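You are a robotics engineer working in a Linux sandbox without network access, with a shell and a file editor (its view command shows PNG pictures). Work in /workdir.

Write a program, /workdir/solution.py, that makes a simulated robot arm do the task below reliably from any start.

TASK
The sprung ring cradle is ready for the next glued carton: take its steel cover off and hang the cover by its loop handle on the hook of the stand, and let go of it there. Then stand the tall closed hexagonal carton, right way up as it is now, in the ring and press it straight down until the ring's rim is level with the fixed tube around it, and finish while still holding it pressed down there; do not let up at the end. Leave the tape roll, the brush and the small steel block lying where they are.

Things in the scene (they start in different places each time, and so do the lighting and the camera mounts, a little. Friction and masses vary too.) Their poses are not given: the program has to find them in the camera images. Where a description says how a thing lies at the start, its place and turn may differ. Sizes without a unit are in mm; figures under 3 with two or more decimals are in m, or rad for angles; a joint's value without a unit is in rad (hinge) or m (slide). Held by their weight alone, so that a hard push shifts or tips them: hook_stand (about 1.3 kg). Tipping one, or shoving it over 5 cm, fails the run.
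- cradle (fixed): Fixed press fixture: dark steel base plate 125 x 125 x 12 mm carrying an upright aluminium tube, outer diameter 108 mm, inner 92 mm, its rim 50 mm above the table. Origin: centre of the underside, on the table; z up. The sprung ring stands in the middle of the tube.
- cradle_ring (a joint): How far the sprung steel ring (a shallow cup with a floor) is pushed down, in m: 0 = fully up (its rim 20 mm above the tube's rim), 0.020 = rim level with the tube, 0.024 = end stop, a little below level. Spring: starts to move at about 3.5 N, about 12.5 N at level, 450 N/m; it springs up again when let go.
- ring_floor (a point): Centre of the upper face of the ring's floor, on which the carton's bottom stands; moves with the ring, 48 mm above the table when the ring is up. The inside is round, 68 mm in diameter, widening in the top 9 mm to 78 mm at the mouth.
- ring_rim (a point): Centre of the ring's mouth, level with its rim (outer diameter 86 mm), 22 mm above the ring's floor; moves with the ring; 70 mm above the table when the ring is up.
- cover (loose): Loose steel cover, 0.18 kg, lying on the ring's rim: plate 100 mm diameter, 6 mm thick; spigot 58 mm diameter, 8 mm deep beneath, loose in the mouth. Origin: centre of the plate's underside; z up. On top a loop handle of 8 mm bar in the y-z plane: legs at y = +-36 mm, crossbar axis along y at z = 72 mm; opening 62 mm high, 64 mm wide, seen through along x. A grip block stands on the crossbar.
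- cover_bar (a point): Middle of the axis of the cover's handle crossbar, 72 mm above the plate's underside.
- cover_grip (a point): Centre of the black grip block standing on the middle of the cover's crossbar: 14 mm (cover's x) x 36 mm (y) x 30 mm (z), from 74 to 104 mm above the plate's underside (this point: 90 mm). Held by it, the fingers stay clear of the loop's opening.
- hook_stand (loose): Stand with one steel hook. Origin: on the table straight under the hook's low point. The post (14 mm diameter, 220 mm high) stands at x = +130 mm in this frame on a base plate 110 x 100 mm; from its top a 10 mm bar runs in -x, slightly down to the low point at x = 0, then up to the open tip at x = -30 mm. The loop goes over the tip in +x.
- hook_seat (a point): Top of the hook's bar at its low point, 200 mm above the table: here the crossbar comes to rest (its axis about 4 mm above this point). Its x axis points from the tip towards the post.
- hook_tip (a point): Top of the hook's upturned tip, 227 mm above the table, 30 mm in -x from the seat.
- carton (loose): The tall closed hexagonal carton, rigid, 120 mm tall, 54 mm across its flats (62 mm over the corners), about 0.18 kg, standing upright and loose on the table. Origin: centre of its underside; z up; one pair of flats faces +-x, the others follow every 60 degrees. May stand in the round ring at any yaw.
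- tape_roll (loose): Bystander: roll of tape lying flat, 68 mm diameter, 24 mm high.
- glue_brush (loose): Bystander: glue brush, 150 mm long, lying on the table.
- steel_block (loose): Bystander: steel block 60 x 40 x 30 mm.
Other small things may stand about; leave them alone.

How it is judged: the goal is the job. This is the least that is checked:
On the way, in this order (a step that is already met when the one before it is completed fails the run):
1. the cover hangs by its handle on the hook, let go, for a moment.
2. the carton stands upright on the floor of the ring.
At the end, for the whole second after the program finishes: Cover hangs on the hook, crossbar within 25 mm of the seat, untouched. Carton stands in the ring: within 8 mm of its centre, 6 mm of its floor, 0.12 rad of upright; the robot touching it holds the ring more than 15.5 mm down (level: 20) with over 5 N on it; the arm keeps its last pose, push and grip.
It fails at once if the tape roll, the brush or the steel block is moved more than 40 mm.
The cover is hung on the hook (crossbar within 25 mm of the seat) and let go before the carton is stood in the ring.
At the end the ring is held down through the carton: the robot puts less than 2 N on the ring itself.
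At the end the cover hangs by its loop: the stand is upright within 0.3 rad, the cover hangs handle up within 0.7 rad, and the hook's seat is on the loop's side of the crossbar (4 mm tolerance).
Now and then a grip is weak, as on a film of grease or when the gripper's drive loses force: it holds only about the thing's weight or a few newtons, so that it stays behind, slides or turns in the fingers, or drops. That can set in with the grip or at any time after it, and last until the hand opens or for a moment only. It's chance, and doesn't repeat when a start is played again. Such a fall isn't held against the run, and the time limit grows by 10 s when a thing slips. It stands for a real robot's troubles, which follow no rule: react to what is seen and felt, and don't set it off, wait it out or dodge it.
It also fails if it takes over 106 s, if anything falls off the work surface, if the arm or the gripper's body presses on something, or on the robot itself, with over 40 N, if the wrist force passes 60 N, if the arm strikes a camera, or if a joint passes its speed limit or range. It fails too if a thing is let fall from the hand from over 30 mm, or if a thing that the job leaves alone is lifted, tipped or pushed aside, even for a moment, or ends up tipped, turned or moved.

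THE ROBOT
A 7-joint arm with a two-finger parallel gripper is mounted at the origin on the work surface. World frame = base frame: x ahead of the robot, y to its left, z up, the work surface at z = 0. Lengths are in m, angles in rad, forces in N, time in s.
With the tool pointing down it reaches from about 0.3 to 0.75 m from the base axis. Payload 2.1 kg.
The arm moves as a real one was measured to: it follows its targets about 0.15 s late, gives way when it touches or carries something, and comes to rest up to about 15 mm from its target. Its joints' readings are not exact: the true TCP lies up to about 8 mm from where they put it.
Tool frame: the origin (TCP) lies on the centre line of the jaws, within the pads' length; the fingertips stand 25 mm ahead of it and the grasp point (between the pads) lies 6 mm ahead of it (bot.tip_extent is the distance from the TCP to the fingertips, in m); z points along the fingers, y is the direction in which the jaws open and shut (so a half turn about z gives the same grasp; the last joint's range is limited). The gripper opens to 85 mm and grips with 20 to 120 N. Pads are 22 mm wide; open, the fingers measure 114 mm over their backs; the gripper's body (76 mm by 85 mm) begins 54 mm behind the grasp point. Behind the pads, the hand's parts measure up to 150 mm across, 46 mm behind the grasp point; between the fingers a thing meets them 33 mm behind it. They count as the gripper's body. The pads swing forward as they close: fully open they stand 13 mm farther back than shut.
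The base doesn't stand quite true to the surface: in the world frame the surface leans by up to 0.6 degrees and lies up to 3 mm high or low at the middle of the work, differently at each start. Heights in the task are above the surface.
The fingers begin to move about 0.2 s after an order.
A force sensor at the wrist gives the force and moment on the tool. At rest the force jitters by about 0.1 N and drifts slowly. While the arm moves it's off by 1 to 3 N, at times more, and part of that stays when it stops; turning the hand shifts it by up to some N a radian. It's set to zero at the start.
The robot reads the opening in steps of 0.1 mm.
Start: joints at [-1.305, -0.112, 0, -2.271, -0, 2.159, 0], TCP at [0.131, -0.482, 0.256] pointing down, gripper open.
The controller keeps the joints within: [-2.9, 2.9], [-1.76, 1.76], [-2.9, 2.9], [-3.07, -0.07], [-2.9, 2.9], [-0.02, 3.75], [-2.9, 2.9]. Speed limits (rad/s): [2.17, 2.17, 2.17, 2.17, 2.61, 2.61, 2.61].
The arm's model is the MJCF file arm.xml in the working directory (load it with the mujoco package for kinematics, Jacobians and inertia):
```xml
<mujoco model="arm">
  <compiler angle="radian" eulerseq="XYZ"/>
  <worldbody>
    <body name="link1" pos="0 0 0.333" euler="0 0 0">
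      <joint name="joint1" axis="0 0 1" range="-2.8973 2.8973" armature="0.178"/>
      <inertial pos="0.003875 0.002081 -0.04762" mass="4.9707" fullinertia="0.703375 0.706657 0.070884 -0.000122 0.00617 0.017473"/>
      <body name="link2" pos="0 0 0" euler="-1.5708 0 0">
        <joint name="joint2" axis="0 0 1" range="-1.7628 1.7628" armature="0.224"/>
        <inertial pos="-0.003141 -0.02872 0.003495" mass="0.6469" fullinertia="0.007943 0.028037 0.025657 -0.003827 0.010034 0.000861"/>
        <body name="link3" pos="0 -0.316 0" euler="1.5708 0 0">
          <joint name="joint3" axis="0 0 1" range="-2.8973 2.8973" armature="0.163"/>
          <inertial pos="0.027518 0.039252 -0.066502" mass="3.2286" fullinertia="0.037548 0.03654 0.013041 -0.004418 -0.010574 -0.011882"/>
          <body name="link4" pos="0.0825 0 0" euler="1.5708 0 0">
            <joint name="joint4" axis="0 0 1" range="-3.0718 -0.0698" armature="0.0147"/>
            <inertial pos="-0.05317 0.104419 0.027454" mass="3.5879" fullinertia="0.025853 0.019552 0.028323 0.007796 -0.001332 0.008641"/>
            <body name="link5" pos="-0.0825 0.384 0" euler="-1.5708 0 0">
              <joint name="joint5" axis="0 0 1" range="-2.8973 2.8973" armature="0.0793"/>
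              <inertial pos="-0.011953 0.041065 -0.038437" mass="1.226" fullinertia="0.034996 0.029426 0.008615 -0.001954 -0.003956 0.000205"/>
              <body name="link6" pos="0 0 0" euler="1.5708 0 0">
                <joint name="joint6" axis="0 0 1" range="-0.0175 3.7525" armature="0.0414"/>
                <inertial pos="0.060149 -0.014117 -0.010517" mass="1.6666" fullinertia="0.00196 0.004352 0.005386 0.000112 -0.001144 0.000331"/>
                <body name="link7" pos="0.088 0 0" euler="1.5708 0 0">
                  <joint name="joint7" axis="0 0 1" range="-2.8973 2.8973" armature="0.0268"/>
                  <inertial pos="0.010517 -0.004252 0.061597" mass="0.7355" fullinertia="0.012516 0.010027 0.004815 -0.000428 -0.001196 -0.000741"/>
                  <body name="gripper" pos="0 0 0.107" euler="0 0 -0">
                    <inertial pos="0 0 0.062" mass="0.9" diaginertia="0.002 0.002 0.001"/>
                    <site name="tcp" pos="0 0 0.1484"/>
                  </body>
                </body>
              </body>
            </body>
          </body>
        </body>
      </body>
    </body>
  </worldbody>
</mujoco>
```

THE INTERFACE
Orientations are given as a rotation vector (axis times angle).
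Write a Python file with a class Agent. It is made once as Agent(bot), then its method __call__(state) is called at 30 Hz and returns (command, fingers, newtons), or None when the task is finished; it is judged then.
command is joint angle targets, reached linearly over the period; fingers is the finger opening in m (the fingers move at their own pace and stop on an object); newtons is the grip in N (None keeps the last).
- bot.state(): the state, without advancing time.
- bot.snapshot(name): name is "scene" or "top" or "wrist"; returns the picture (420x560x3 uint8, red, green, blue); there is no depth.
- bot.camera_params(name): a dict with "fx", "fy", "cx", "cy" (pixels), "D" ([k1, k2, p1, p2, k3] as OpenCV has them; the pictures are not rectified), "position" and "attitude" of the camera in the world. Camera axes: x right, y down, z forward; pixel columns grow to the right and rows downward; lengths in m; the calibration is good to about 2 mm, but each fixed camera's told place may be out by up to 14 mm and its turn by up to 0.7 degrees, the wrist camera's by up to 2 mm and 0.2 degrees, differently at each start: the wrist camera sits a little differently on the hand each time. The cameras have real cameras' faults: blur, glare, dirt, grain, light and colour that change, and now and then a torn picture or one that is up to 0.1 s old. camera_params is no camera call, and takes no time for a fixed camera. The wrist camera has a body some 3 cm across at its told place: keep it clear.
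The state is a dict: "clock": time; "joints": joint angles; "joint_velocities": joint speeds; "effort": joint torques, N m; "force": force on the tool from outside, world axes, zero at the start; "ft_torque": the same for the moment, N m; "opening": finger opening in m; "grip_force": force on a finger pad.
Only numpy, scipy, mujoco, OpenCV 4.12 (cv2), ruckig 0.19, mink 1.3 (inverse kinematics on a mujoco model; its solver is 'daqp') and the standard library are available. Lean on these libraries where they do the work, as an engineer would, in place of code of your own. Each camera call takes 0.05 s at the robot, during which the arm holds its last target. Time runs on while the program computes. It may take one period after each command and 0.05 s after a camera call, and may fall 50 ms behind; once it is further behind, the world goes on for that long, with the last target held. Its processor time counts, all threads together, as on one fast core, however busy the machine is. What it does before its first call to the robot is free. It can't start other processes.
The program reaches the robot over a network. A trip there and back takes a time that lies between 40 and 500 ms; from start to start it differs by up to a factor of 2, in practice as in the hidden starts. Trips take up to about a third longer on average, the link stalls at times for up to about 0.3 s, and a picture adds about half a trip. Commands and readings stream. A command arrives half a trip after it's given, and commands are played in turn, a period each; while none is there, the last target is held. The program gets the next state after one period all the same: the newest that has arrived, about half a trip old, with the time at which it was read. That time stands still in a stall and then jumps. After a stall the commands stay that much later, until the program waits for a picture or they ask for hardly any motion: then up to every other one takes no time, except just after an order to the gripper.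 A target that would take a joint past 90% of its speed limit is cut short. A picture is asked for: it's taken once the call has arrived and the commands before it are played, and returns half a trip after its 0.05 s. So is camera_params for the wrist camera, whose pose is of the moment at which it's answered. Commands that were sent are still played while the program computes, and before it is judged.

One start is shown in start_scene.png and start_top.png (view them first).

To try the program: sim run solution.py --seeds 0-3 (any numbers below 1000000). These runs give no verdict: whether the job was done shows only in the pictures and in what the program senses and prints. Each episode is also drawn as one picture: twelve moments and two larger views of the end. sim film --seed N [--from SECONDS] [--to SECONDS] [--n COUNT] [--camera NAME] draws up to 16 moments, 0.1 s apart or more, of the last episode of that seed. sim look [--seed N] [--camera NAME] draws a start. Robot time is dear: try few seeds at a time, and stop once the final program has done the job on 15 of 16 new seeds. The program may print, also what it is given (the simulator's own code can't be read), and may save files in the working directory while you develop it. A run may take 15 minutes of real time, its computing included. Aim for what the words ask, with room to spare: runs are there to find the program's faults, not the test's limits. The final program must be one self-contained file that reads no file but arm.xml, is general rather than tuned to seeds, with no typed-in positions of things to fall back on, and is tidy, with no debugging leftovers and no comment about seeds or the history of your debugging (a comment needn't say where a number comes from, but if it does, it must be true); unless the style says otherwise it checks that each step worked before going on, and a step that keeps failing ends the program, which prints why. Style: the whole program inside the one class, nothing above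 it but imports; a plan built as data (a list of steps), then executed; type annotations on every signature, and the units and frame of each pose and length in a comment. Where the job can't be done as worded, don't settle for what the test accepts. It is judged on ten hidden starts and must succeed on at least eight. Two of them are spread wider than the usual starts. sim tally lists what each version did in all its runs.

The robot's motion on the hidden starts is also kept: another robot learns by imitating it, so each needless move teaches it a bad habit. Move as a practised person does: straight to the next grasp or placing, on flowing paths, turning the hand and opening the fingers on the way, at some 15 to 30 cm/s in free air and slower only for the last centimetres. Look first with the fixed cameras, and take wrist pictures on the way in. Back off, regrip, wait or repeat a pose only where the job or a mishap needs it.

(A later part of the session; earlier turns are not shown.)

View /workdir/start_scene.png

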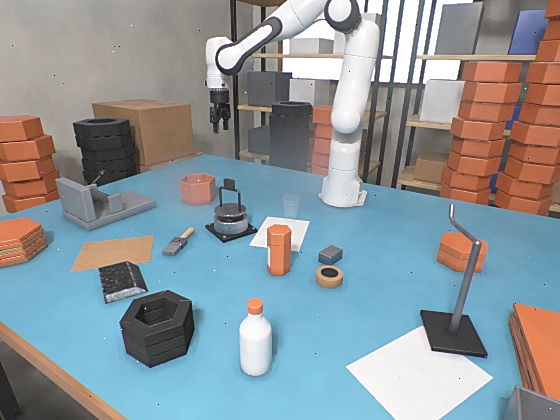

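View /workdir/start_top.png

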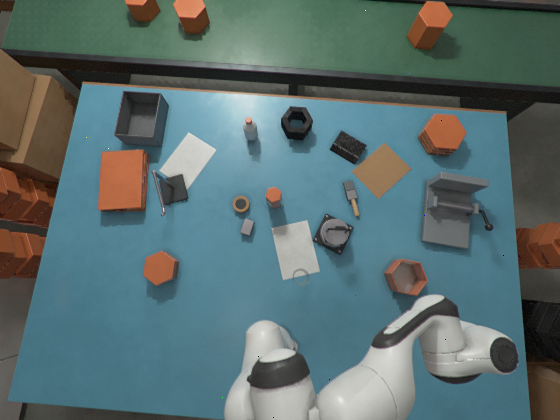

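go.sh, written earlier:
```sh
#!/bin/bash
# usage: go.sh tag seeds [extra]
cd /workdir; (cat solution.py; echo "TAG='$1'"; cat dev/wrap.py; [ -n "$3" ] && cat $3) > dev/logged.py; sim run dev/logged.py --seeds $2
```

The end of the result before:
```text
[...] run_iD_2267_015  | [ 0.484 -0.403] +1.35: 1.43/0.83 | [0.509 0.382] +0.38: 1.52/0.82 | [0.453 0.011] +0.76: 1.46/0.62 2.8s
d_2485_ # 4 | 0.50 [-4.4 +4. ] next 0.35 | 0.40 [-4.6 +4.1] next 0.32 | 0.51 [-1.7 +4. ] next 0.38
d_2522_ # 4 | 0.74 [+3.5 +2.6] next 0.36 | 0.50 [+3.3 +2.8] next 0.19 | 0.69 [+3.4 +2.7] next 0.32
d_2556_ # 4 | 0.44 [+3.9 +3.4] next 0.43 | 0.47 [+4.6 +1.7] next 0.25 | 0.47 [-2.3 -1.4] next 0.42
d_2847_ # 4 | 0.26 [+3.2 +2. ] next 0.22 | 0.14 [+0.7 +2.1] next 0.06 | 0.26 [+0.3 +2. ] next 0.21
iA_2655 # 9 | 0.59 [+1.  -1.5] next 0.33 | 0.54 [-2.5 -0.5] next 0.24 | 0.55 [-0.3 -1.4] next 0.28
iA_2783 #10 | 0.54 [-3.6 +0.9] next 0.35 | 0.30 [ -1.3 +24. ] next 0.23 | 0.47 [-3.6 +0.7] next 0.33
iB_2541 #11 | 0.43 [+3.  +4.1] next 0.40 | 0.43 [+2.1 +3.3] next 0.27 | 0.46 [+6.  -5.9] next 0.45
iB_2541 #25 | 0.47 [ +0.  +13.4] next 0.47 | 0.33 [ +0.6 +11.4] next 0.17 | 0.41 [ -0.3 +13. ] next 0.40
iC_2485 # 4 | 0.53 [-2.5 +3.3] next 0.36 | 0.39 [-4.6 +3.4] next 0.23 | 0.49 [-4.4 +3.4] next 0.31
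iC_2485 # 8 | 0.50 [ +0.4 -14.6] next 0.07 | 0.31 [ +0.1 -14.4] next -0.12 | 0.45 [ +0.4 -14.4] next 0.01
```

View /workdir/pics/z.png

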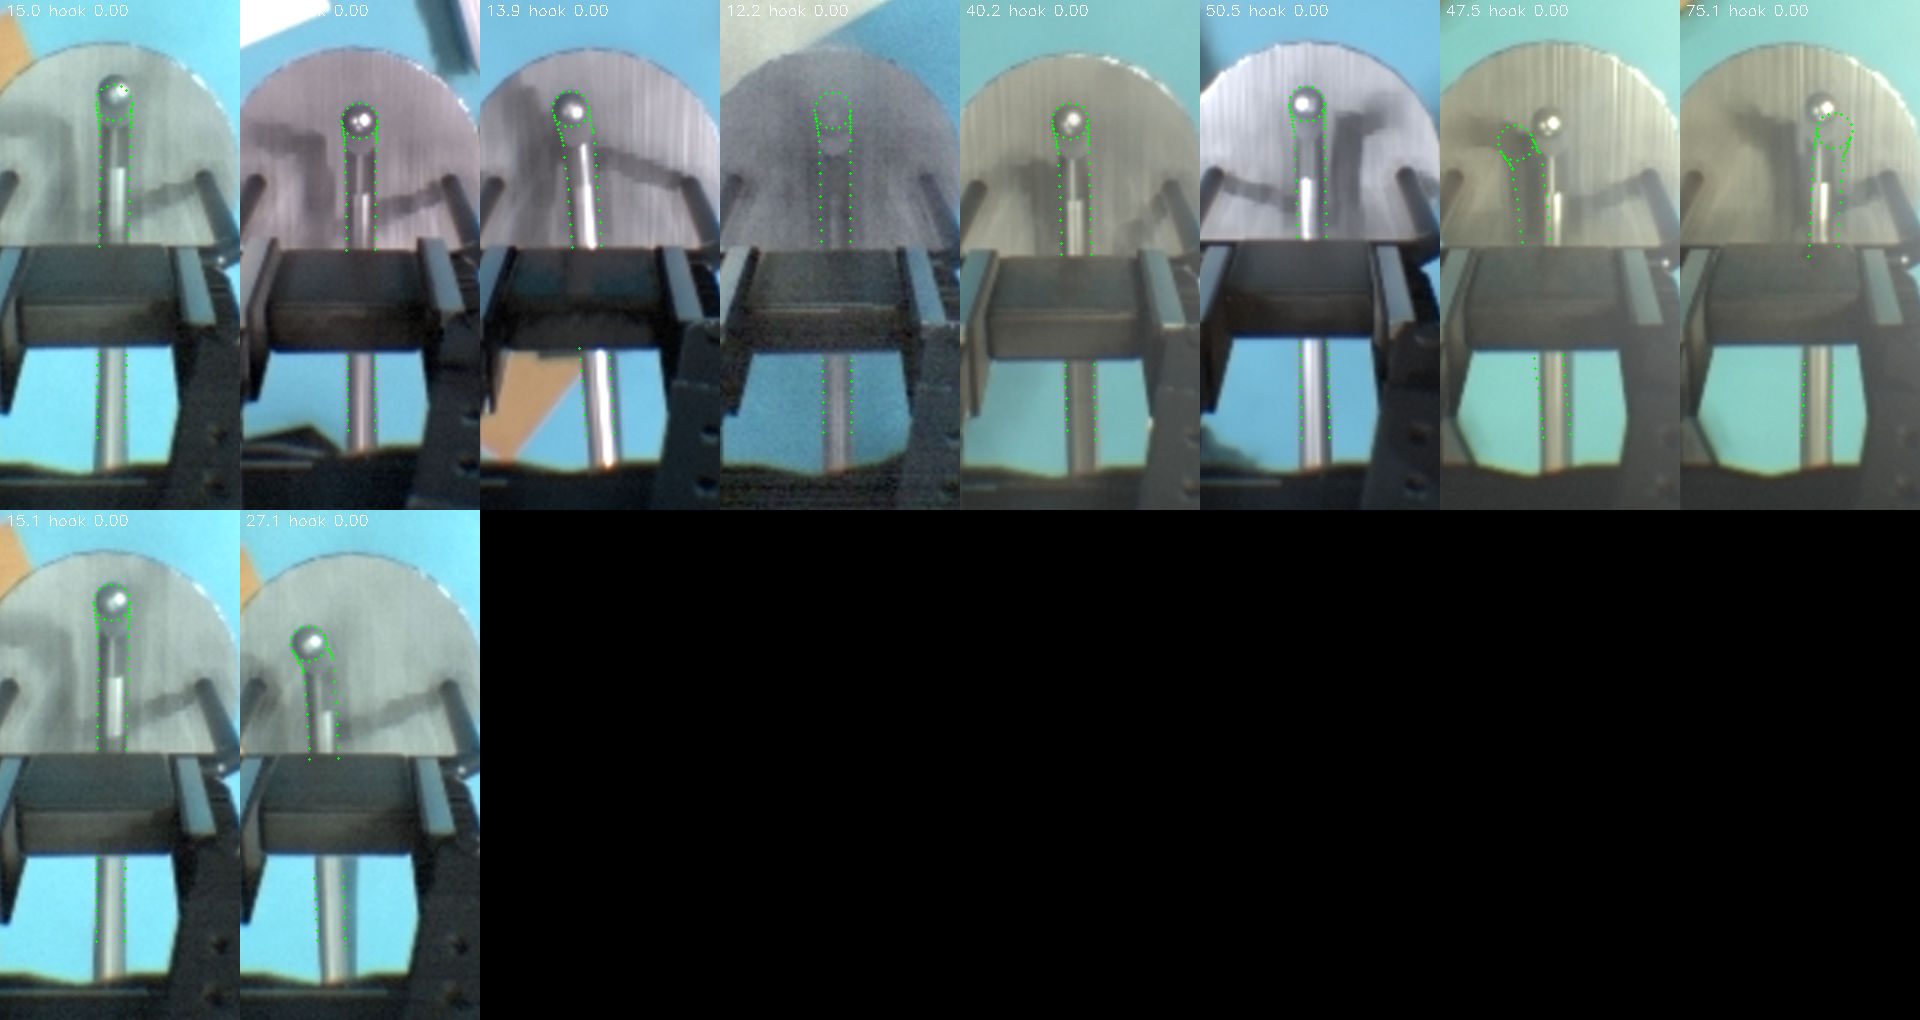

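```bash
cd /workdir && cat -n solution.py | sed -n 1,560p
```

```bash
cd /workdir && cat -n solution.py | sed -n 560,1100p
```

```bash
cd /workdir && cat dev/t18.py dev/wrap.py dev/go.sh dev/ed.py; ls data
```

```text
     1	from collections import Counter, deque
     2	from functools import partial
     3	from itertools import product
     4	from types import SimpleNamespace
     5	from typing import Any, Callable, Generator, Iterator, NamedTuple, Optional, Sequence
     6	
     7	import cv2
     8	import mink
     9	import mujoco
    10	import numpy as np
    11	import ruckig
    12	from scipy import ndimage
    13	from scipy.spatial.distance import cdist
    14	from scipy.spatial.transform import Rotation
    15	
    16	
    17	class Agent:
    18	    """Hangs the cradle's cover on the hook, then presses the carton down in the sprung ring.
    19	
    20	    Lengths are in m, angles in rad, forces in N and times in s, unless a comment says mm or px.
    21	    A pose is a 4x4 matrix in the world frame, unless a comment names another frame.
    22	    Methods that move the robot are generators, which yield one joint command per period.
    23	    """
    24	
    25	    class Mishap(Exception):
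    26	        """A step did not work; the text says why."""
    27	
    28	    class Step(NamedTuple):
    29	        name: str
    30	        thing: Optional[str]  # what the step handles
    31	        action: Callable[[], Iterator[np.ndarray]]
    32	        needed: Callable[[], bool] = lambda: True
    33	
    34	    Motion = Iterator[np.ndarray]
    35	    View = SimpleNamespace
    36	
    37	    PERIOD = 1 / 30
    38	    ATTEMPTS = 4
    39	    DOWN = np.diag([1.0, -1.0, -1.0, 1.0])  # turns a frame with z up into a tool frame pointing down
    40	
    41	    # Solids in each thing's own frame, mm: (kind, one end's centre, other end's centre, cross-section).
    42	    HOOK = [("rod", (130, 0, 215), (0, 0, 195), 10), ("rod", (0, 0, 195), (-16, 0, 198), 10),
    43	            ("rod", (-16, 0, 198), (-30, 0, 222), 10), ("ball", (-30, 0, 222), (-30, 0, 222), 10)]
    44	    # The black handle is drawn slightly undersize, as it shows in the pictures.
    45	    HANDLE = [("rod", (0, 36, 6), (0, 36, 67), 7), ("rod", (0, -36, 6), (0, -36, 67), 7),
    46	              ("rod", (0, -31, 72), (0, 31, 72), 7), ("box", (0, 0, 75), (0, 0, 103), (11, 35))]
    47	    SHAPES = {
    48	        "cradle": [("box", (0, 0, 0), (0, 0, 12), (125, 125)), ("rod", (0, 0, 12), (0, 0, 50), 108),
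    49	                   ("rod", (0, 0, 50), (0, 0, 70), 86), ("rod", (0, 0, 70), (0, 0, 70.2), 78),
    50	                   ("rod", (0, 0, 50), (0, 0, 50.2), 92)],
    51	        "covered cradle": [("box", (0, 0, 0), (0, 0, 12), (125, 125)), ("rod", (0, 0, 12), (0, 0, 50), 108),
    52	                           ("rod", (0, 0, 70), (0, 0, 76), 100)],
    53	        "cover": [("rod", (0, 0, -8), (0, 0, 0), 58), ("rod", (0, 0, 0), (0, 0, 6), 100)] + HANDLE,
    54	        "handle": HANDLE,
    55	        "stand": [("box", (126, 0, 0), (126, 0, 9), (110, 100)), ("rod", (130, 0, 9), (130, 0, 220), 14)] + HOOK,
    56	        "hook": HOOK,
    57	        # The carton is modelled with a pair of flats facing +-y, as the jaws close.
    58	        "carton": [("hex", (0, 0, 0), (0, 0, 120), 54)],
    59	        # Generous envelopes of what hides things from the wrist camera; tool frame, a finger from its pad.
    60	        "palm": [("box", (0, 0, -100), (0, 0, -40), (16, 90)), ("box", (0, 0, -100), (0, 0, -66), (52, 90))],
    61	        "finger": [("box", (0, 5, -20), (0, 5, 25), (24, 12)), ("box", (0, 7, -70), (0, 7, -16), (41, 20)),
    62	                   ("box", (0, 22, -90), (0, 22, -19), (29, 24))],
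    63	    }
    64	
    65	    # Points (own frame, mm) that show a known colour from every side.
    66	    PAINT = dict.fromkeys(("cover", "handle"), ("dark", [(0, y, z) for y in (-36, 36) for z in (20, 35, 50)] + [(0, 0, 90)] * 3))
    67	    PAINT["carton"] = ("orange", [(x, y, z) for x, y in ((-15, 0), (10, 14), (10, -14)) for z in (30, 90, 115)])
    68	    PAINT["hook"] = ("grey", [(x, y, 195 + x * 2 / 13) for x in (55, 65, 75) for y in (-2, 0, 2)])
    69	    # Balls around the hand and its camera: centre (tool frame) and radius, mm.
    70	    HAND_BALLS = np.array([(0, 0, -80, 45), (0, 0, -130, 45), (0, 0, -180, 50), (0, 0, -240, 60), (-76, -5, -116, 25),
    71	                           (0, 50, -50, 25), (0, -50, -50, 25), (0, 45, -10, 14), (0, -45, -10, 14)])
    72	
    73	    # Heights above the table, m.
    74	    RING_RIM = 0.070
    75	    RING_FLOOR = 0.048
    76	    HOOK_SEAT = 0.200
    77	    STAND_TOP = 0.240  # with the cover on it
    78	    CLUTTER_TOP = 0.110
    79	    COVER_THREADED = 0.1715  # the cover's origin with the hook in the middle of the loop
    80	    COVER_SEATED = 0.132  # the cover's origin with the crossbar on the seat
    81	    # Along a thing's own z, m.
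    82	    COVER_BAR = 0.072
    83	    CARTON_SEAM = 0.088  # where the lid ends
    84	    HOLD = {"cover": 0.1025, "carton": 0.106}  # the TCP when it grips
    85	    WIDTH = {"cover": 0.036, "carton": 0.054}  # between the pads, m
    86	    SYMMETRY = {"cover": 2, "carton": 6}  # how many turns about its z look the same
    87	    # The ring's spring: force at which it starts to move (N), rate (N/m), travel to level (m).
    88	    PRELOAD, RATE, TRAVEL = 3.5, 450.0, 0.020
    89	    WEIGHT = 1.8  # of the cover and of the carton
    90	    GRIP, HARD_GRIP = 60.0, 120.0
    91	    OPEN = 0.085
    92	
    93	    # TCP speeds, m/s; the hand turns at up to 4 rad for each m of these.
    94	    FAST, CAREFUL, NEAR, SLOW, CREEP = 0.28, 0.15, 0.12, 0.05, 0.009
    95	    JOINT_SPEED = 1.5  # rad/s
    96	    # The arm's servo, fitted to its torque readings: a spring at each joint (N m/rad), a spring at the
    97	    # flange (N/m, N m/rad), and the torques allowed for joint friction and unmodelled weight (N m).
    98	    JOINT_SPRING = np.array([37.0, 34.0, 53.0, 22.0, 40.0, 28.0, 14.0])
    99	    FLANGE_SPRING = np.array([710.0, 710.0, 710.0, 11.0, 11.0, 11.0])
   100	    FRICTION = np.array([0.45, 1.0, 0.9, 0.6, 0.6, 0.75, 0.33])
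   101	    SAG = np.array([0.0, -0.7, 0.0, 0.9, 0.0, 0.15, 0.0])
   102	
   103	    # How far a fit may move a pose (one sigma): along the thing's x, y, z in m, then about them in rad.
   104	    ON_TABLE = (0.01, 0.01, 0.006, 0.012, 0.012, 0.2)
   105	    ON_RING = (0.005, 0.005, 0.003, 0.005, 0.005, 0.2)
   106	    IN_HAND = (0.004, 0.003, 0.002, 0.01, 0.03, 0.01)
   107	    ALIGNED = (0.01, 0.01, 0.006, 0.012, 0.012, 0.01)
   108	    SLIDING = (0.003, 0.005, 1e-4, 1e-4, 1e-4, 0.03)
   109	    FREE = (0.01, 0.01, 0.01, 0.15, 0.15, 0.15)
   110	
   111	    def __init__(self, bot: Any) -> None:
   112	        cv2.setNumThreads(1)
   113	        self.bot = bot
   114	        self.shapes = {name: self.build_shape(parts) for name, parts in self.SHAPES.items()}
   115	        self.model = mujoco.MjModel.from_xml_path("arm.xml")
   116	        self.planned = mink.Configuration(self.model)
   117	        self.measured = mink.Configuration(self.model)
   118	        self.reach_task = mink.FrameTask("tcp", "site", position_cost=1.0, orientation_cost=0.3, lm_damping=1.0)
   119	        self.elbow_task = mink.PostureTask(self.model, cost=[0, 0, 0.01, 0, 0, 0, 0])
   120	        self.elbow_task.set_target(np.zeros(7))
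   121	        self.limits = [mink.ConfigurationLimit(self.model, min_distance_from_limits=0.07)]
   122	
   123	        self.state: dict = {}
   124	        self.hand = np.eye(4)  # measured pose of the TCP
   125	        self.goal = np.eye(4)  # pose the TCP is being sent to
   126	        self.sent: deque = deque(maxlen=45)  # (goal, trim) of the last periods, newest first
   127	        self.lag = 15.0  # periods from a command to its showing in the state
   128	        self.drag = np.zeros(7)  # way each joint last turned, -1 to 1
   129	        self.trim = np.zeros(6)  # correction of the goal, world frame, m and rad
   130	        self.load = 0.0  # upward force expected on the tool
   131	        self.forces: deque = deque(maxlen=5)  # the latest readings, world frame
   132	        self.rest_forces: list[np.ndarray] = []  # the readings just after the last wrist picture
   133	        self.fingers, self.newtons = self.OPEN, self.GRIP
   134	        self.held: Optional[str] = None
   135	        self.held_width = 0.0
   136	        self.in_hand = np.eye(4)  # pose of the held thing in the tool frame
   137	        self.start_view = SimpleNamespace()  # the scene camera's view before anything was moved
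   138	        self.wrist: dict = {}  # the wrist camera's calibration
   139	        self.mount = np.eye(4)  # pose of the wrist camera in the tool frame
   140	        self.poses: dict[str, np.ndarray] = {}
   141	        self.homes: dict[str, np.ndarray] = {}  # poses in which the cover and the carton were first seen
   142	        self.lost_at = np.eye(4)  # pose near which a lost thing was last known to be
   143	        self.hung = False
   144	        self.failures: Counter = Counter()
   145	
   146	        self.plan = [
   147	            self.Step("find the things", None, self.survey),
   148	            self.Step("take the cover", "cover", self.take_cover, lambda: not self.held and not self.hung),
   149	            self.Step("hang the cover", "cover", self.hang_cover, lambda: not self.hung),
   150	            self.Step("take the carton", "carton", self.take_carton, lambda: not self.held),
   151	            self.Step("stand the carton in the ring", "carton", self.insert_carton),
   152	            self.Step("press the carton down", "carton", self.press_carton),
   153	        ]
   154	        self.commands = self.execute()
   155	
   156	    def __call__(self, state: dict) -> Optional[tuple[np.ndarray, float, float]]:
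   157	        self.read(state)
   158	        command = next(self.commands, None)
   159	        return None if command is None else (command, self.fingers, self.newtons)
   160	
   161	    def execute(self) -> Motion:
   162	        """Runs the plan. After a mishap it starts that thing's steps again, first fetching it if it is lost."""
   163	        self.goal = self.hand.copy()
   164	        self.planned.update(self.state["joints"])
   165	        todo = list(self.plan)
   166	        while todo:
   167	            step = todo.pop(0)
   168	            try:
   169	                if step.needed():
   170	                    yield from step.action()
   171	            except self.Mishap as why:
   172	                self.failures[step.name] += 1
   173	                print(f"{self.state['clock']:.1f} s: could not {step.name}: {why}")
   174	                if self.failures[step.name] == self.ATTEMPTS:
   175	                    print(f"Giving up: '{step.name}' failed {self.ATTEMPTS} times.")
   176	                    return
   177	                todo = self.plan[[planned.thing for planned in self.plan].index(step.thing):]
   178	                if step.thing and not self.held:
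   179	                    if step in self.plan:
   180	                        self.lost_at = self.hand
   181	                    todo.insert(0, self.Step(f"recover the {step.thing}", step.thing, partial(self.recover, step.thing)))
   182	        print("Done: the cover hangs on the hook and the carton holds the ring down.")
   183	
   184	    # ---------------------------------------------------------------- steps
   185	
   186	    def survey(self) -> Motion:
   187	        """Places the cradle, cover, stand and carton with the two fixed cameras."""
   188	        yield self.command()
   189	        views = [self.look("top"), self.look("scene")]
   190	        self.start_view = views[1]
   191	        self.wrist = self.bot.camera_params("wrist")
   192	        self.mount = np.linalg.inv(self.hand) @ self.camera_pose(self.wrist)
   193	        cradle = self.search_table("covered cradle", views, np.arange(8) * np.pi / 16)
   194	        # The hand can only thread a hook whose tip points more towards the robot than away.
   195	        stand = self.search_table("stand", views, np.linspace(-np.pi / 2, np.pi / 2, 31), centre=0.125)
   196	        carton = self.search_table("carton", views, np.arange(4) * np.pi / 12)
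   197	        on_ring = self.pose(cradle[:3, 3] + [0, 0, self.RING_RIM], self.bearing(cradle))
   198	        seen = self.locate("cover", self.turned(on_ring, np.pi / 2), views[1], 0.036, self.ON_RING, least=0.0)
   199	        cover = self.pose(on_ring[:3, 3], self.yaw(seen))
   200	        self.poses = {"cradle": cradle, "stand": stand, "carton": carton, "cover": cover}
   201	        self.homes = {"carton": carton, "cover": cover}
   202	
   203	    def take_cover(self) -> Motion:
   204	        """Looks at the cover on the ring from just above it and grips its block across the 36 mm width."""
   205	        def fit(view: Agent.View) -> None:
   206	            rough = self.poses["cradle"]
   207	            cradle = self.locate("covered cradle", self.turned(rough, 0.1), view, 0.036, self.ON_TABLE, rise=0.008)
   208	            cradle = self.poses["cradle"] = self.upright(cradle, self.RING_RIM)
   209	            # Much of the fixed cameras' error is the same for all the things.
   210	            for name in ("carton", "stand"):
   211	                self.poses[name] = self.pose((cradle - rough)[:3, 3]) @ self.poses[name]
   212	            on_ring = self.pose(cradle[:3, 3] + [0, 0, self.RING_RIM], self.yaw(self.goal))
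   213	            # The plate's edge is easily taken for the tube's, so the cover is measured by its handle.
   214	            cover = self.locate("handle", self.turned(on_ring, np.pi / 2), view, 0.010, self.ON_RING, rise=0.004, least=0.25)
   215	            self.poses["cover"] = self.homes["cover"] = self.upright(cover, self.HOLD["cover"])
   216	
   217	        grasp = self.grasp("cover", 0.0)
   218	        self.fingers = 0.066
   219	        yield from self.travel(self.backed(self.poses["cover"] @ grasp, 0.055), hang=0.025, drop=0.03)
   220	        yield from self.sight(fit)
   221	        yield from self.grip("cover", grasp, self.WIDTH["cover"])
   222	
   223	    def hang_cover(self) -> Motion:
   224	        """Carries the loop over the hook's tip, lowers it on to the seat and lets go."""
   225	        def carried_to(x: float, y: float, z: float) -> np.ndarray:
   226	            """TCP pose that puts the cover's origin at (x, y, z) in the stand's frame."""
   227	            return self.holding_at(self.poses["stand"] @ self.pose([x, y, z]))
   228	
   229	        def height() -> float:
   230	            """Of the crossbar above where it rests on the seat."""
   231	            return (self.hand @ self.in_hand)[2, 3] - self.poses["stand"][2, 3] - self.COVER_SEATED
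   232	
   233	        def seated() -> bool:
   234	            return self.push()[2] > 1.5 and abs(height()) < 0.014
   235	
   236	        x, y, z = self.crossbar(self.goal @ self.in_hand)
   237	        legs = [(carried_to(0.004, 0, self.COVER_THREADED), self.NEAR)]
   238	        if not (-0.04 < x < 0.13 and abs(y) < 0.035 and abs(z) < 0.06):
< truncated lines 239-345 >
...ush()[2]:.1f} N")
   346	
   347	    # ---------------------------------------------------------------- recovery
   348	
   349	    def recover(self, name: str) -> Motion:
   350	        """Finds a thing that was missed or has fallen and takes it up, first standing it upright if need be."""
   351	        self.fingers = self.OPEN
   352	        clear = self.backed(self.goal, np.clip(0.27 - self.goal[2, 3], 0.0, 0.06))
   353	        yield from self.move((clear, 0.2), (self.raised(clear, max(0.28 - clear[2, 3], 0.0)), 0.2))
   354	        self.spot_fallen(name)
   355	        for _ in range(3):
   356	            self.fingers = self.OPEN
   357	            overhead = self.overhead(self.lost_at, 0.03 * self.failures[f"recover the {name}"])
   358	            yield from self.move(*[(pose, 0.2) for pose in self.arch(self.goal, overhead, hang=0.025)])
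   359	            view = yield from self.sight(partial(self.search_fallen, name))
   360	            if name == "cover" and self.hangs(self.poses[name]):
   361	                self.hung = True
   362	                return
   363	            if name == "carton":
   364	                self.check_lid(view)
   365	            self.poses[name], turn, lean, place = self.plan_pick(name)
   366	            self.fingers = min(self.WIDTH[name] + (0.031 if name == "carton" else 0.024), self.OPEN)
   367	            way_in = self.way_in(self.poses[name] @ self.grasp(name, turn, lean))
   368	            yield from self.move(*[(pose, self.CAREFUL) for pose in way_in])
   369	            yield from self.sight(partial(self.fit_loose, name))
   370	            self.lost_at = self.poses[name]
   371	            if place is not None:
   372	                # The hand keeps the slant that was rehearsed.
   373	                slant = (self.poses[name] @ self.pose([0, 0, 0], turn))[:3, :3].T @ self.goal[:3, 2]
   374	                lean = np.arctan2(slant[0], -slant[2])
   375	            grasp = self.clear_of_table(name, self.poses[name], self.grasp(name, turn, lean))
   376	            yield from self.grip(name, grasp, self.WIDTH[name] / np.cos(turn))
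   377	            if place is None:
   378	                return
   379	            yield from self.put_down(place)
   380	        raise self.Mishap("it will not stand upright")
   381	
   382	    def put_down(self, place: np.ndarray) -> Motion:
   383	        """Sets the held thing down at the pose `place`, lets go and withdraws the hand."""
   384	        self.newtons = self.HARD_GRIP
   385	        yield from self.move(*[(pose, self.CAREFUL) for pose in self.way_across(self.goal, self.holding_at(place))])
   386	        yield from self.sight(self.measure_in_hand)
   387	        self.lost_at = place
   388	        yield from self.move((self.holding_at(self.raised(place, 0.016)), self.SLOW),
   389	                             (self.holding_at(self.raised(place, -0.025)), self.CREEP), until=lambda: self.push()[2] > 2.5)
   390	        if self.push()[2] < 1.5:
   391	            raise self.Mishap("it did not touch down")
   392	        yield from self.release()
   393	        yield from self.move(*[(pose, self.NEAR) for pose in self.way_out(self.goal, place)])
   394	
   395	    def overhead(self, thing: np.ndarray, extra: float = 0.0) -> np.ndarray:
   396	        """TCP pose from which the wrist camera overlooks the table around a thing."""
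   397	        return self.pose([*thing[:2, 3], 0.30 + extra], self.bearing(thing)) @ self.pose([0.06, 0, 0]) @ self.DOWN
   398	
   399	    def way_in(self, grasp: np.ndarray) -> list[np.ndarray]:
   400	        """TCP poses that lead from the goal to 6 cm short of the TCP pose `grasp`, at the end along its z."""
   401	        return [*self.arch(self.goal, self.backed(grasp, 0.09), hang=0.025), self.backed(grasp, 0.06)]
   402	
   403	    def way_across(self, start: np.ndarray, end: np.ndarray) -> list[np.ndarray]:
   404	        """TCP poses that carry a thing from `start` to just above `end`, turning it well clear of the table."""
   405	        return self.arch(self.backed(start, 0.06), self.raised(end, 0.04), hang=0.08)
   406	
   407	    def way_out(self, start: np.ndarray, thing: np.ndarray) -> list[np.ndarray]:
   408	        """TCP poses that draw a leaning hand off a thing and bring it overhead."""
   409	        return [self.backed(start, 0.05), self.raised(self.backed(start, 0.08), 0.06), self.overhead(thing)]
   410	
   411	    def plan_pick(self, name: str) -> tuple[np.ndarray, float, float, Optional[np.ndarray]]:
   412	        """The plainest grasp that the arm can make on a thing as it lies.
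   413	
   414	        Returns the thing's pose, turned by its symmetry to suit; the grasp's turn and lean;
   415	        and, unless it is the usual grasp, the pose in which to set the thing down for a better one.
   416	        """
   417	        turns = [0.0] if name == "cover" else [0.0, np.pi / 6]  # a lying carton is gripped over its corners
   418	        steps = np.arange(self.SYMMETRY[name]) * 2 * np.pi / self.SYMMETRY[name]
   419	        leans = np.radians([0, *range(20, 126, 15), *range(-20, -126, -15)])
   420	        options = []
   421	        for step, turn, lean in product(steps, turns, leans):
   422	            thing = self.poses[name] @ self.pose([0, 0, 0], step)
   423	            grasp = self.clear_of_table(name, thing, self.grasp(name, turn, lean))
   424	            hand = thing @ grasp
   425	            tilt, twist = np.arccos(min(-hand[2, 2], 1.0)), np.arccos(np.cos(self.yaw(hand) - self.bearing(hand)))
   426	            usual = lean == 0 and turn == 0 and twist < 2.0
   427	            if tilt < 0.75 and abs(hand[2, 1]) < (0.65 if usual else 0.4):
   428	                options.append((lean ** 2 + 3.5 * tilt ** 2 + 0.1 * twist + 2 * (not usual), usual, thing, grasp, turn, lean))
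   429	        for _, usual, thing, grasp, turn, lean in sorted(options, key=lambda option: option[0]):
   430	            hand = thing @ grasp
   431	            joints = self.rehearse(name, self.planned.q, [self.goal, *self.way_in(hand), hand])
   432	            if joints is None:
   433	                continue
   434	            if usual:
   435	                if self.rehearse(name, joints, [hand, self.raised(hand, 0.10)]) is not None:
   436	                    return thing, turn, lean, None
   437	                continue
   438	            for place in self.places(name, thing, lean):
   439	                end = place @ grasp
   440	                if self.rehearse(name, joints, [hand, *self.way_across(hand, end), end, *self.way_out(end, place)]) is not None:
   441	                    return thing, turn, lean, place
   442	        raise self.Mishap("the hand cannot get at it as it lies")
   443	
   444	    def places(self, name: str, thing: np.ndarray, lean: float) -> list[np.ndarray]:
   445	        """Poses in which to set down a thing gripped at `lean`, best first: on the spot where it lies, or its first one.
   446	
   447	        The cover rights itself from a good tilt, which spares the hand part of the turn.
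   448	        """
   449	        yaws = np.arange(12) * np.pi / 6
   450	        places = [self.pose(self.homes[name][:3, 3], yaw) for yaw in yaws]
   451	        if thing[2, 2] < 0.5:
   452	            tilt = np.sign(lean) * np.clip(abs(lean) - 1.15, 0.0, 0.85) if name == "cover" else 0.0
   453	            middle = thing @ [0, 0, 0.05, 1]
   454	            places += [self.resting(name, np.r_[middle[:2], self.poses["cradle"][2, 3]], yaw, tilt, 0.0) for yaw in yaws]
   455	        return sorted(places, key=lambda place: np.linalg.norm(self.offset(thing, place) * [3, 3, 3, 1, 1, 1]))
   456	
   457	    def resting(self, name: str, spot: np.ndarray, way: float, tilt: float, spin: float) -> np.ndarray:
   458	        """Pose of a thing that rests on the table about `spot`, turned by Euler angles about z, y and z."""
   459	        pose = np.eye(4)
   460	        pose[:3, :3] = Rotation.from_euler("ZYZ", [way, tilt, spin]).as_matrix()
   461	        points = self.shapes[name].points @ pose[:3, :3].T
   462	        return self.pose(spot - [*points.mean(axis=0)[:2], points[:, 2].min()]) @ pose
   463	
   464	    def clear_of_table(self, name: str, thing: np.ndarray, grasp: np.ndarray) -> np.ndarray:
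   465	        """The grasp (thing's frame), made shallower if the fingertips would touch what the thing rests on."""
   466	        hand = thing @ grasp
   467	        tips = hand[2, 3] + 0.024 * hand[2, 2] - 0.011 * abs(hand[2, 0]) - 0.04 * abs(hand[2, 1])
   468	        floor = thing[2, 3] + (self.shapes[name].points @ thing[2, :3]).min()
   469	        return self.backed(grasp, max(floor + 0.003 - tips, 0.0) / max(-hand[2, 2], 0.5))
   470	
   471	    def rehearse(self, name: str, joints: np.ndarray, poses: Sequence[np.ndarray]) -> Optional[np.ndarray]:
   472	        """Joints after going through TCP poses, or None if the arm cannot or the hand would meet something."""
   473	        others = [other for other in self.poses if other != name]
   474	        points = np.vstack([self.shapes[other].points @ self.poses[other][:3, :3].T + self.poses[other][:3, 3]
   475	                            for other in others])
   476	        radii = np.r_[self.HAND_BALLS[:, 3] / 1000, 0.075] + 0.003  # the last is the wrist's
   477	        arm = mink.Configuration(self.model, joints)
   478	        for start, end in zip(poses, poses[1:]):
   479	            shift = self.offset(start, end)
   480	            count = int(max(np.linalg.norm(shift[:3]) / 0.025, np.linalg.norm(shift[3:]) / 0.1)) + 1
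   481	            for share in np.arange(1, count + 1) / count:
   482	                pose, before = self.shifted(start, share * shift), arm.q
   483	                self.reach(arm, pose)
   484	                miss = self.offset(arm.get_transform_frame_to_world("tcp", "site").as_matrix(), pose)
   485	                centres = np.vstack([self.HAND_BALLS[:, :3] / 1000 @ pose[:3, :3].T + pose[:3, 3], arm.data.body("link6").xpos])
   486	                gaps = np.minimum(cdist(centres, points).min(axis=1), centres[:, 2] - self.poses["cradle"][2, 3])
   487	                gaps = np.minimum(gaps, np.hypot(centres[:, 0], centres[:, 1]) - 0.12)  # the arm's own column
   488	                if np.abs(miss).max() > 0.004 or np.abs(arm.q - before).max() > 0.26 or np.any(gaps < radii):
   489	                    return None
   490	        return arm.q
   491	
   492	    # ---------------------------------------------------------------- handling
   493	
   494	    def grasp(self, name: str, turn: float, lean: float = 0.0) -> np.ndarray:
   495	        """TCP pose in the thing's frame: from its top, turned about its z, leaning about the jaws' axis."""
   496	        leaning = self.shifted(np.eye(4), np.array([0, 0, 0, 0, lean, 0]))
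   497	        # From the side, the pads aim lower on the cover's block, and keep the carton's corner off the palm.
   498	        lower, back = np.abs(np.sin(lean)) * np.array([0.009, 0.0] if name == "cover" else [0.0, 0.006])
   499	        return self.backed(self.pose([0, 0, self.HOLD[name] - lower], turn) @ self.DOWN @ leaning, back)
   500	
   501	    def holding_at(self, thing: np.ndarray) -> np.ndarray:
   502	        """TCP pose that brings the held thing to the pose given."""
   503	        return thing @ np.linalg.inv(self.in_hand)
   504	
   505	    def grip(self, name: str, grasp: np.ndarray, width: float) -> Motion:
   506	        """Goes in to `grasp` (thing's frame), closes the fingers and checks the width and force that they hold."""
   507	        at = self.poses[name] @ grasp
   508	        yield from self.move((self.backed(at, 0.035), self.NEAR), (at, 0.08))
   509	        wide = self.fingers
   510	        self.fingers, self.newtons = 0.0, self.GRIP
   511	        openings: deque = deque(maxlen=5)
   512	        for _ in range(round(3.0 / self.PERIOD)):
   513	            yield self.command()
   514	            if not openings or self.state["clock"] > openings[-1][0]:
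   515	                openings.append((self.state["clock"], self.state["opening"]))
   516	            if openings[0][1] < wide - 0.005 and np.ptp(openings, axis=0)[1] < 0.0005:
   517	                break
   518	        opening, force = self.state["opening"], self.state["grip_force"]
   519	        if abs(opening - width) > 0.005 or force < self.GRIP / 2:
   520	            yield from self.release()
   521	            raise self.Mishap(f"the fingers closed to {1000 * opening:.0f} mm with {force:.0f} N")
   522	        self.held, self.held_width, self.load = name, opening, -self.WEIGHT
   523	        self.in_hand = np.linalg.inv(grasp)
   524	
   525	    def release(self) -> Motion:
   526	        """Opens the fingers with the hand at rest."""
   527	        self.held, self.fingers, self.load = None, min(self.state["opening"] + 0.03, self.OPEN), 0.0
   528	        yield from self.hold(0.3)
   529	
   530	    def watch_grip(self) -> None:
   531	        """Squeezes harder when the grip weakens, and raises a mishap when the held thing has gone."""
   532	        if self.held and self.state["opening"] < self.held_width - 0.012:
   533	            name, self.held, self.load = self.held, None, 0.0
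   534	            raise self.Mishap(f"the {name} slipped out of the fingers")
   535	        if self.held and self.state["grip_force"] < self.GRIP / 2:
   536	            self.newtons = self.HARD_GRIP
   537	
   538	    def crossbar(self, cover: np.ndarray) -> np.ndarray:
   539	        """Middle of the crossbar from where it rests on the seat, along the stand's axes."""
   540	        at = np.linalg.inv(self.poses["stand"]) @ cover @ [0, 0, self.COVER_BAR, 1]
   541	        return at[:3] - [0, 0, self.COVER_SEATED + self.COVER_BAR]
   542	
   543	    def hangs(self, cover: np.ndarray) -> bool:
   544	        """Whether a cover at this pose hangs straight, with its crossbar on the seat."""
   545	        return bool(np.linalg.norm(self.crossbar(cover)) < 0.02 and cover[2, 2] > np.cos(0.3))
   546	
   547	    # ---------------------------------------------------------------- motion
   548	
   549	    def arch(self, start: np.ndarray, end: np.ndarray, hang: float, lift: float = 0.0,
   550	             drop: float = 0.0) -> list[np.ndarray]:
   551	        """TCP poses that lead from `start` to `end` above the clutter, and above the stand if it is in the way.
   552	
   553	        `hang` is how far the hand or its load reaches below the TCP; the arch rises at least `lift`
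   554	        from its start and comes down at least `drop` at its end.
   555	        """
   556	        def at(share: float, height: float) -> np.ndarray:
   557	            pose = self.shifted(start, share * self.offset(start, end))
   558	            return self.raised(pose, max(height - pose[2, 3], 0.0))
   559	
   560	        stand, shares = self.poses["stand"], np.linspace(0, 1, 41)
```

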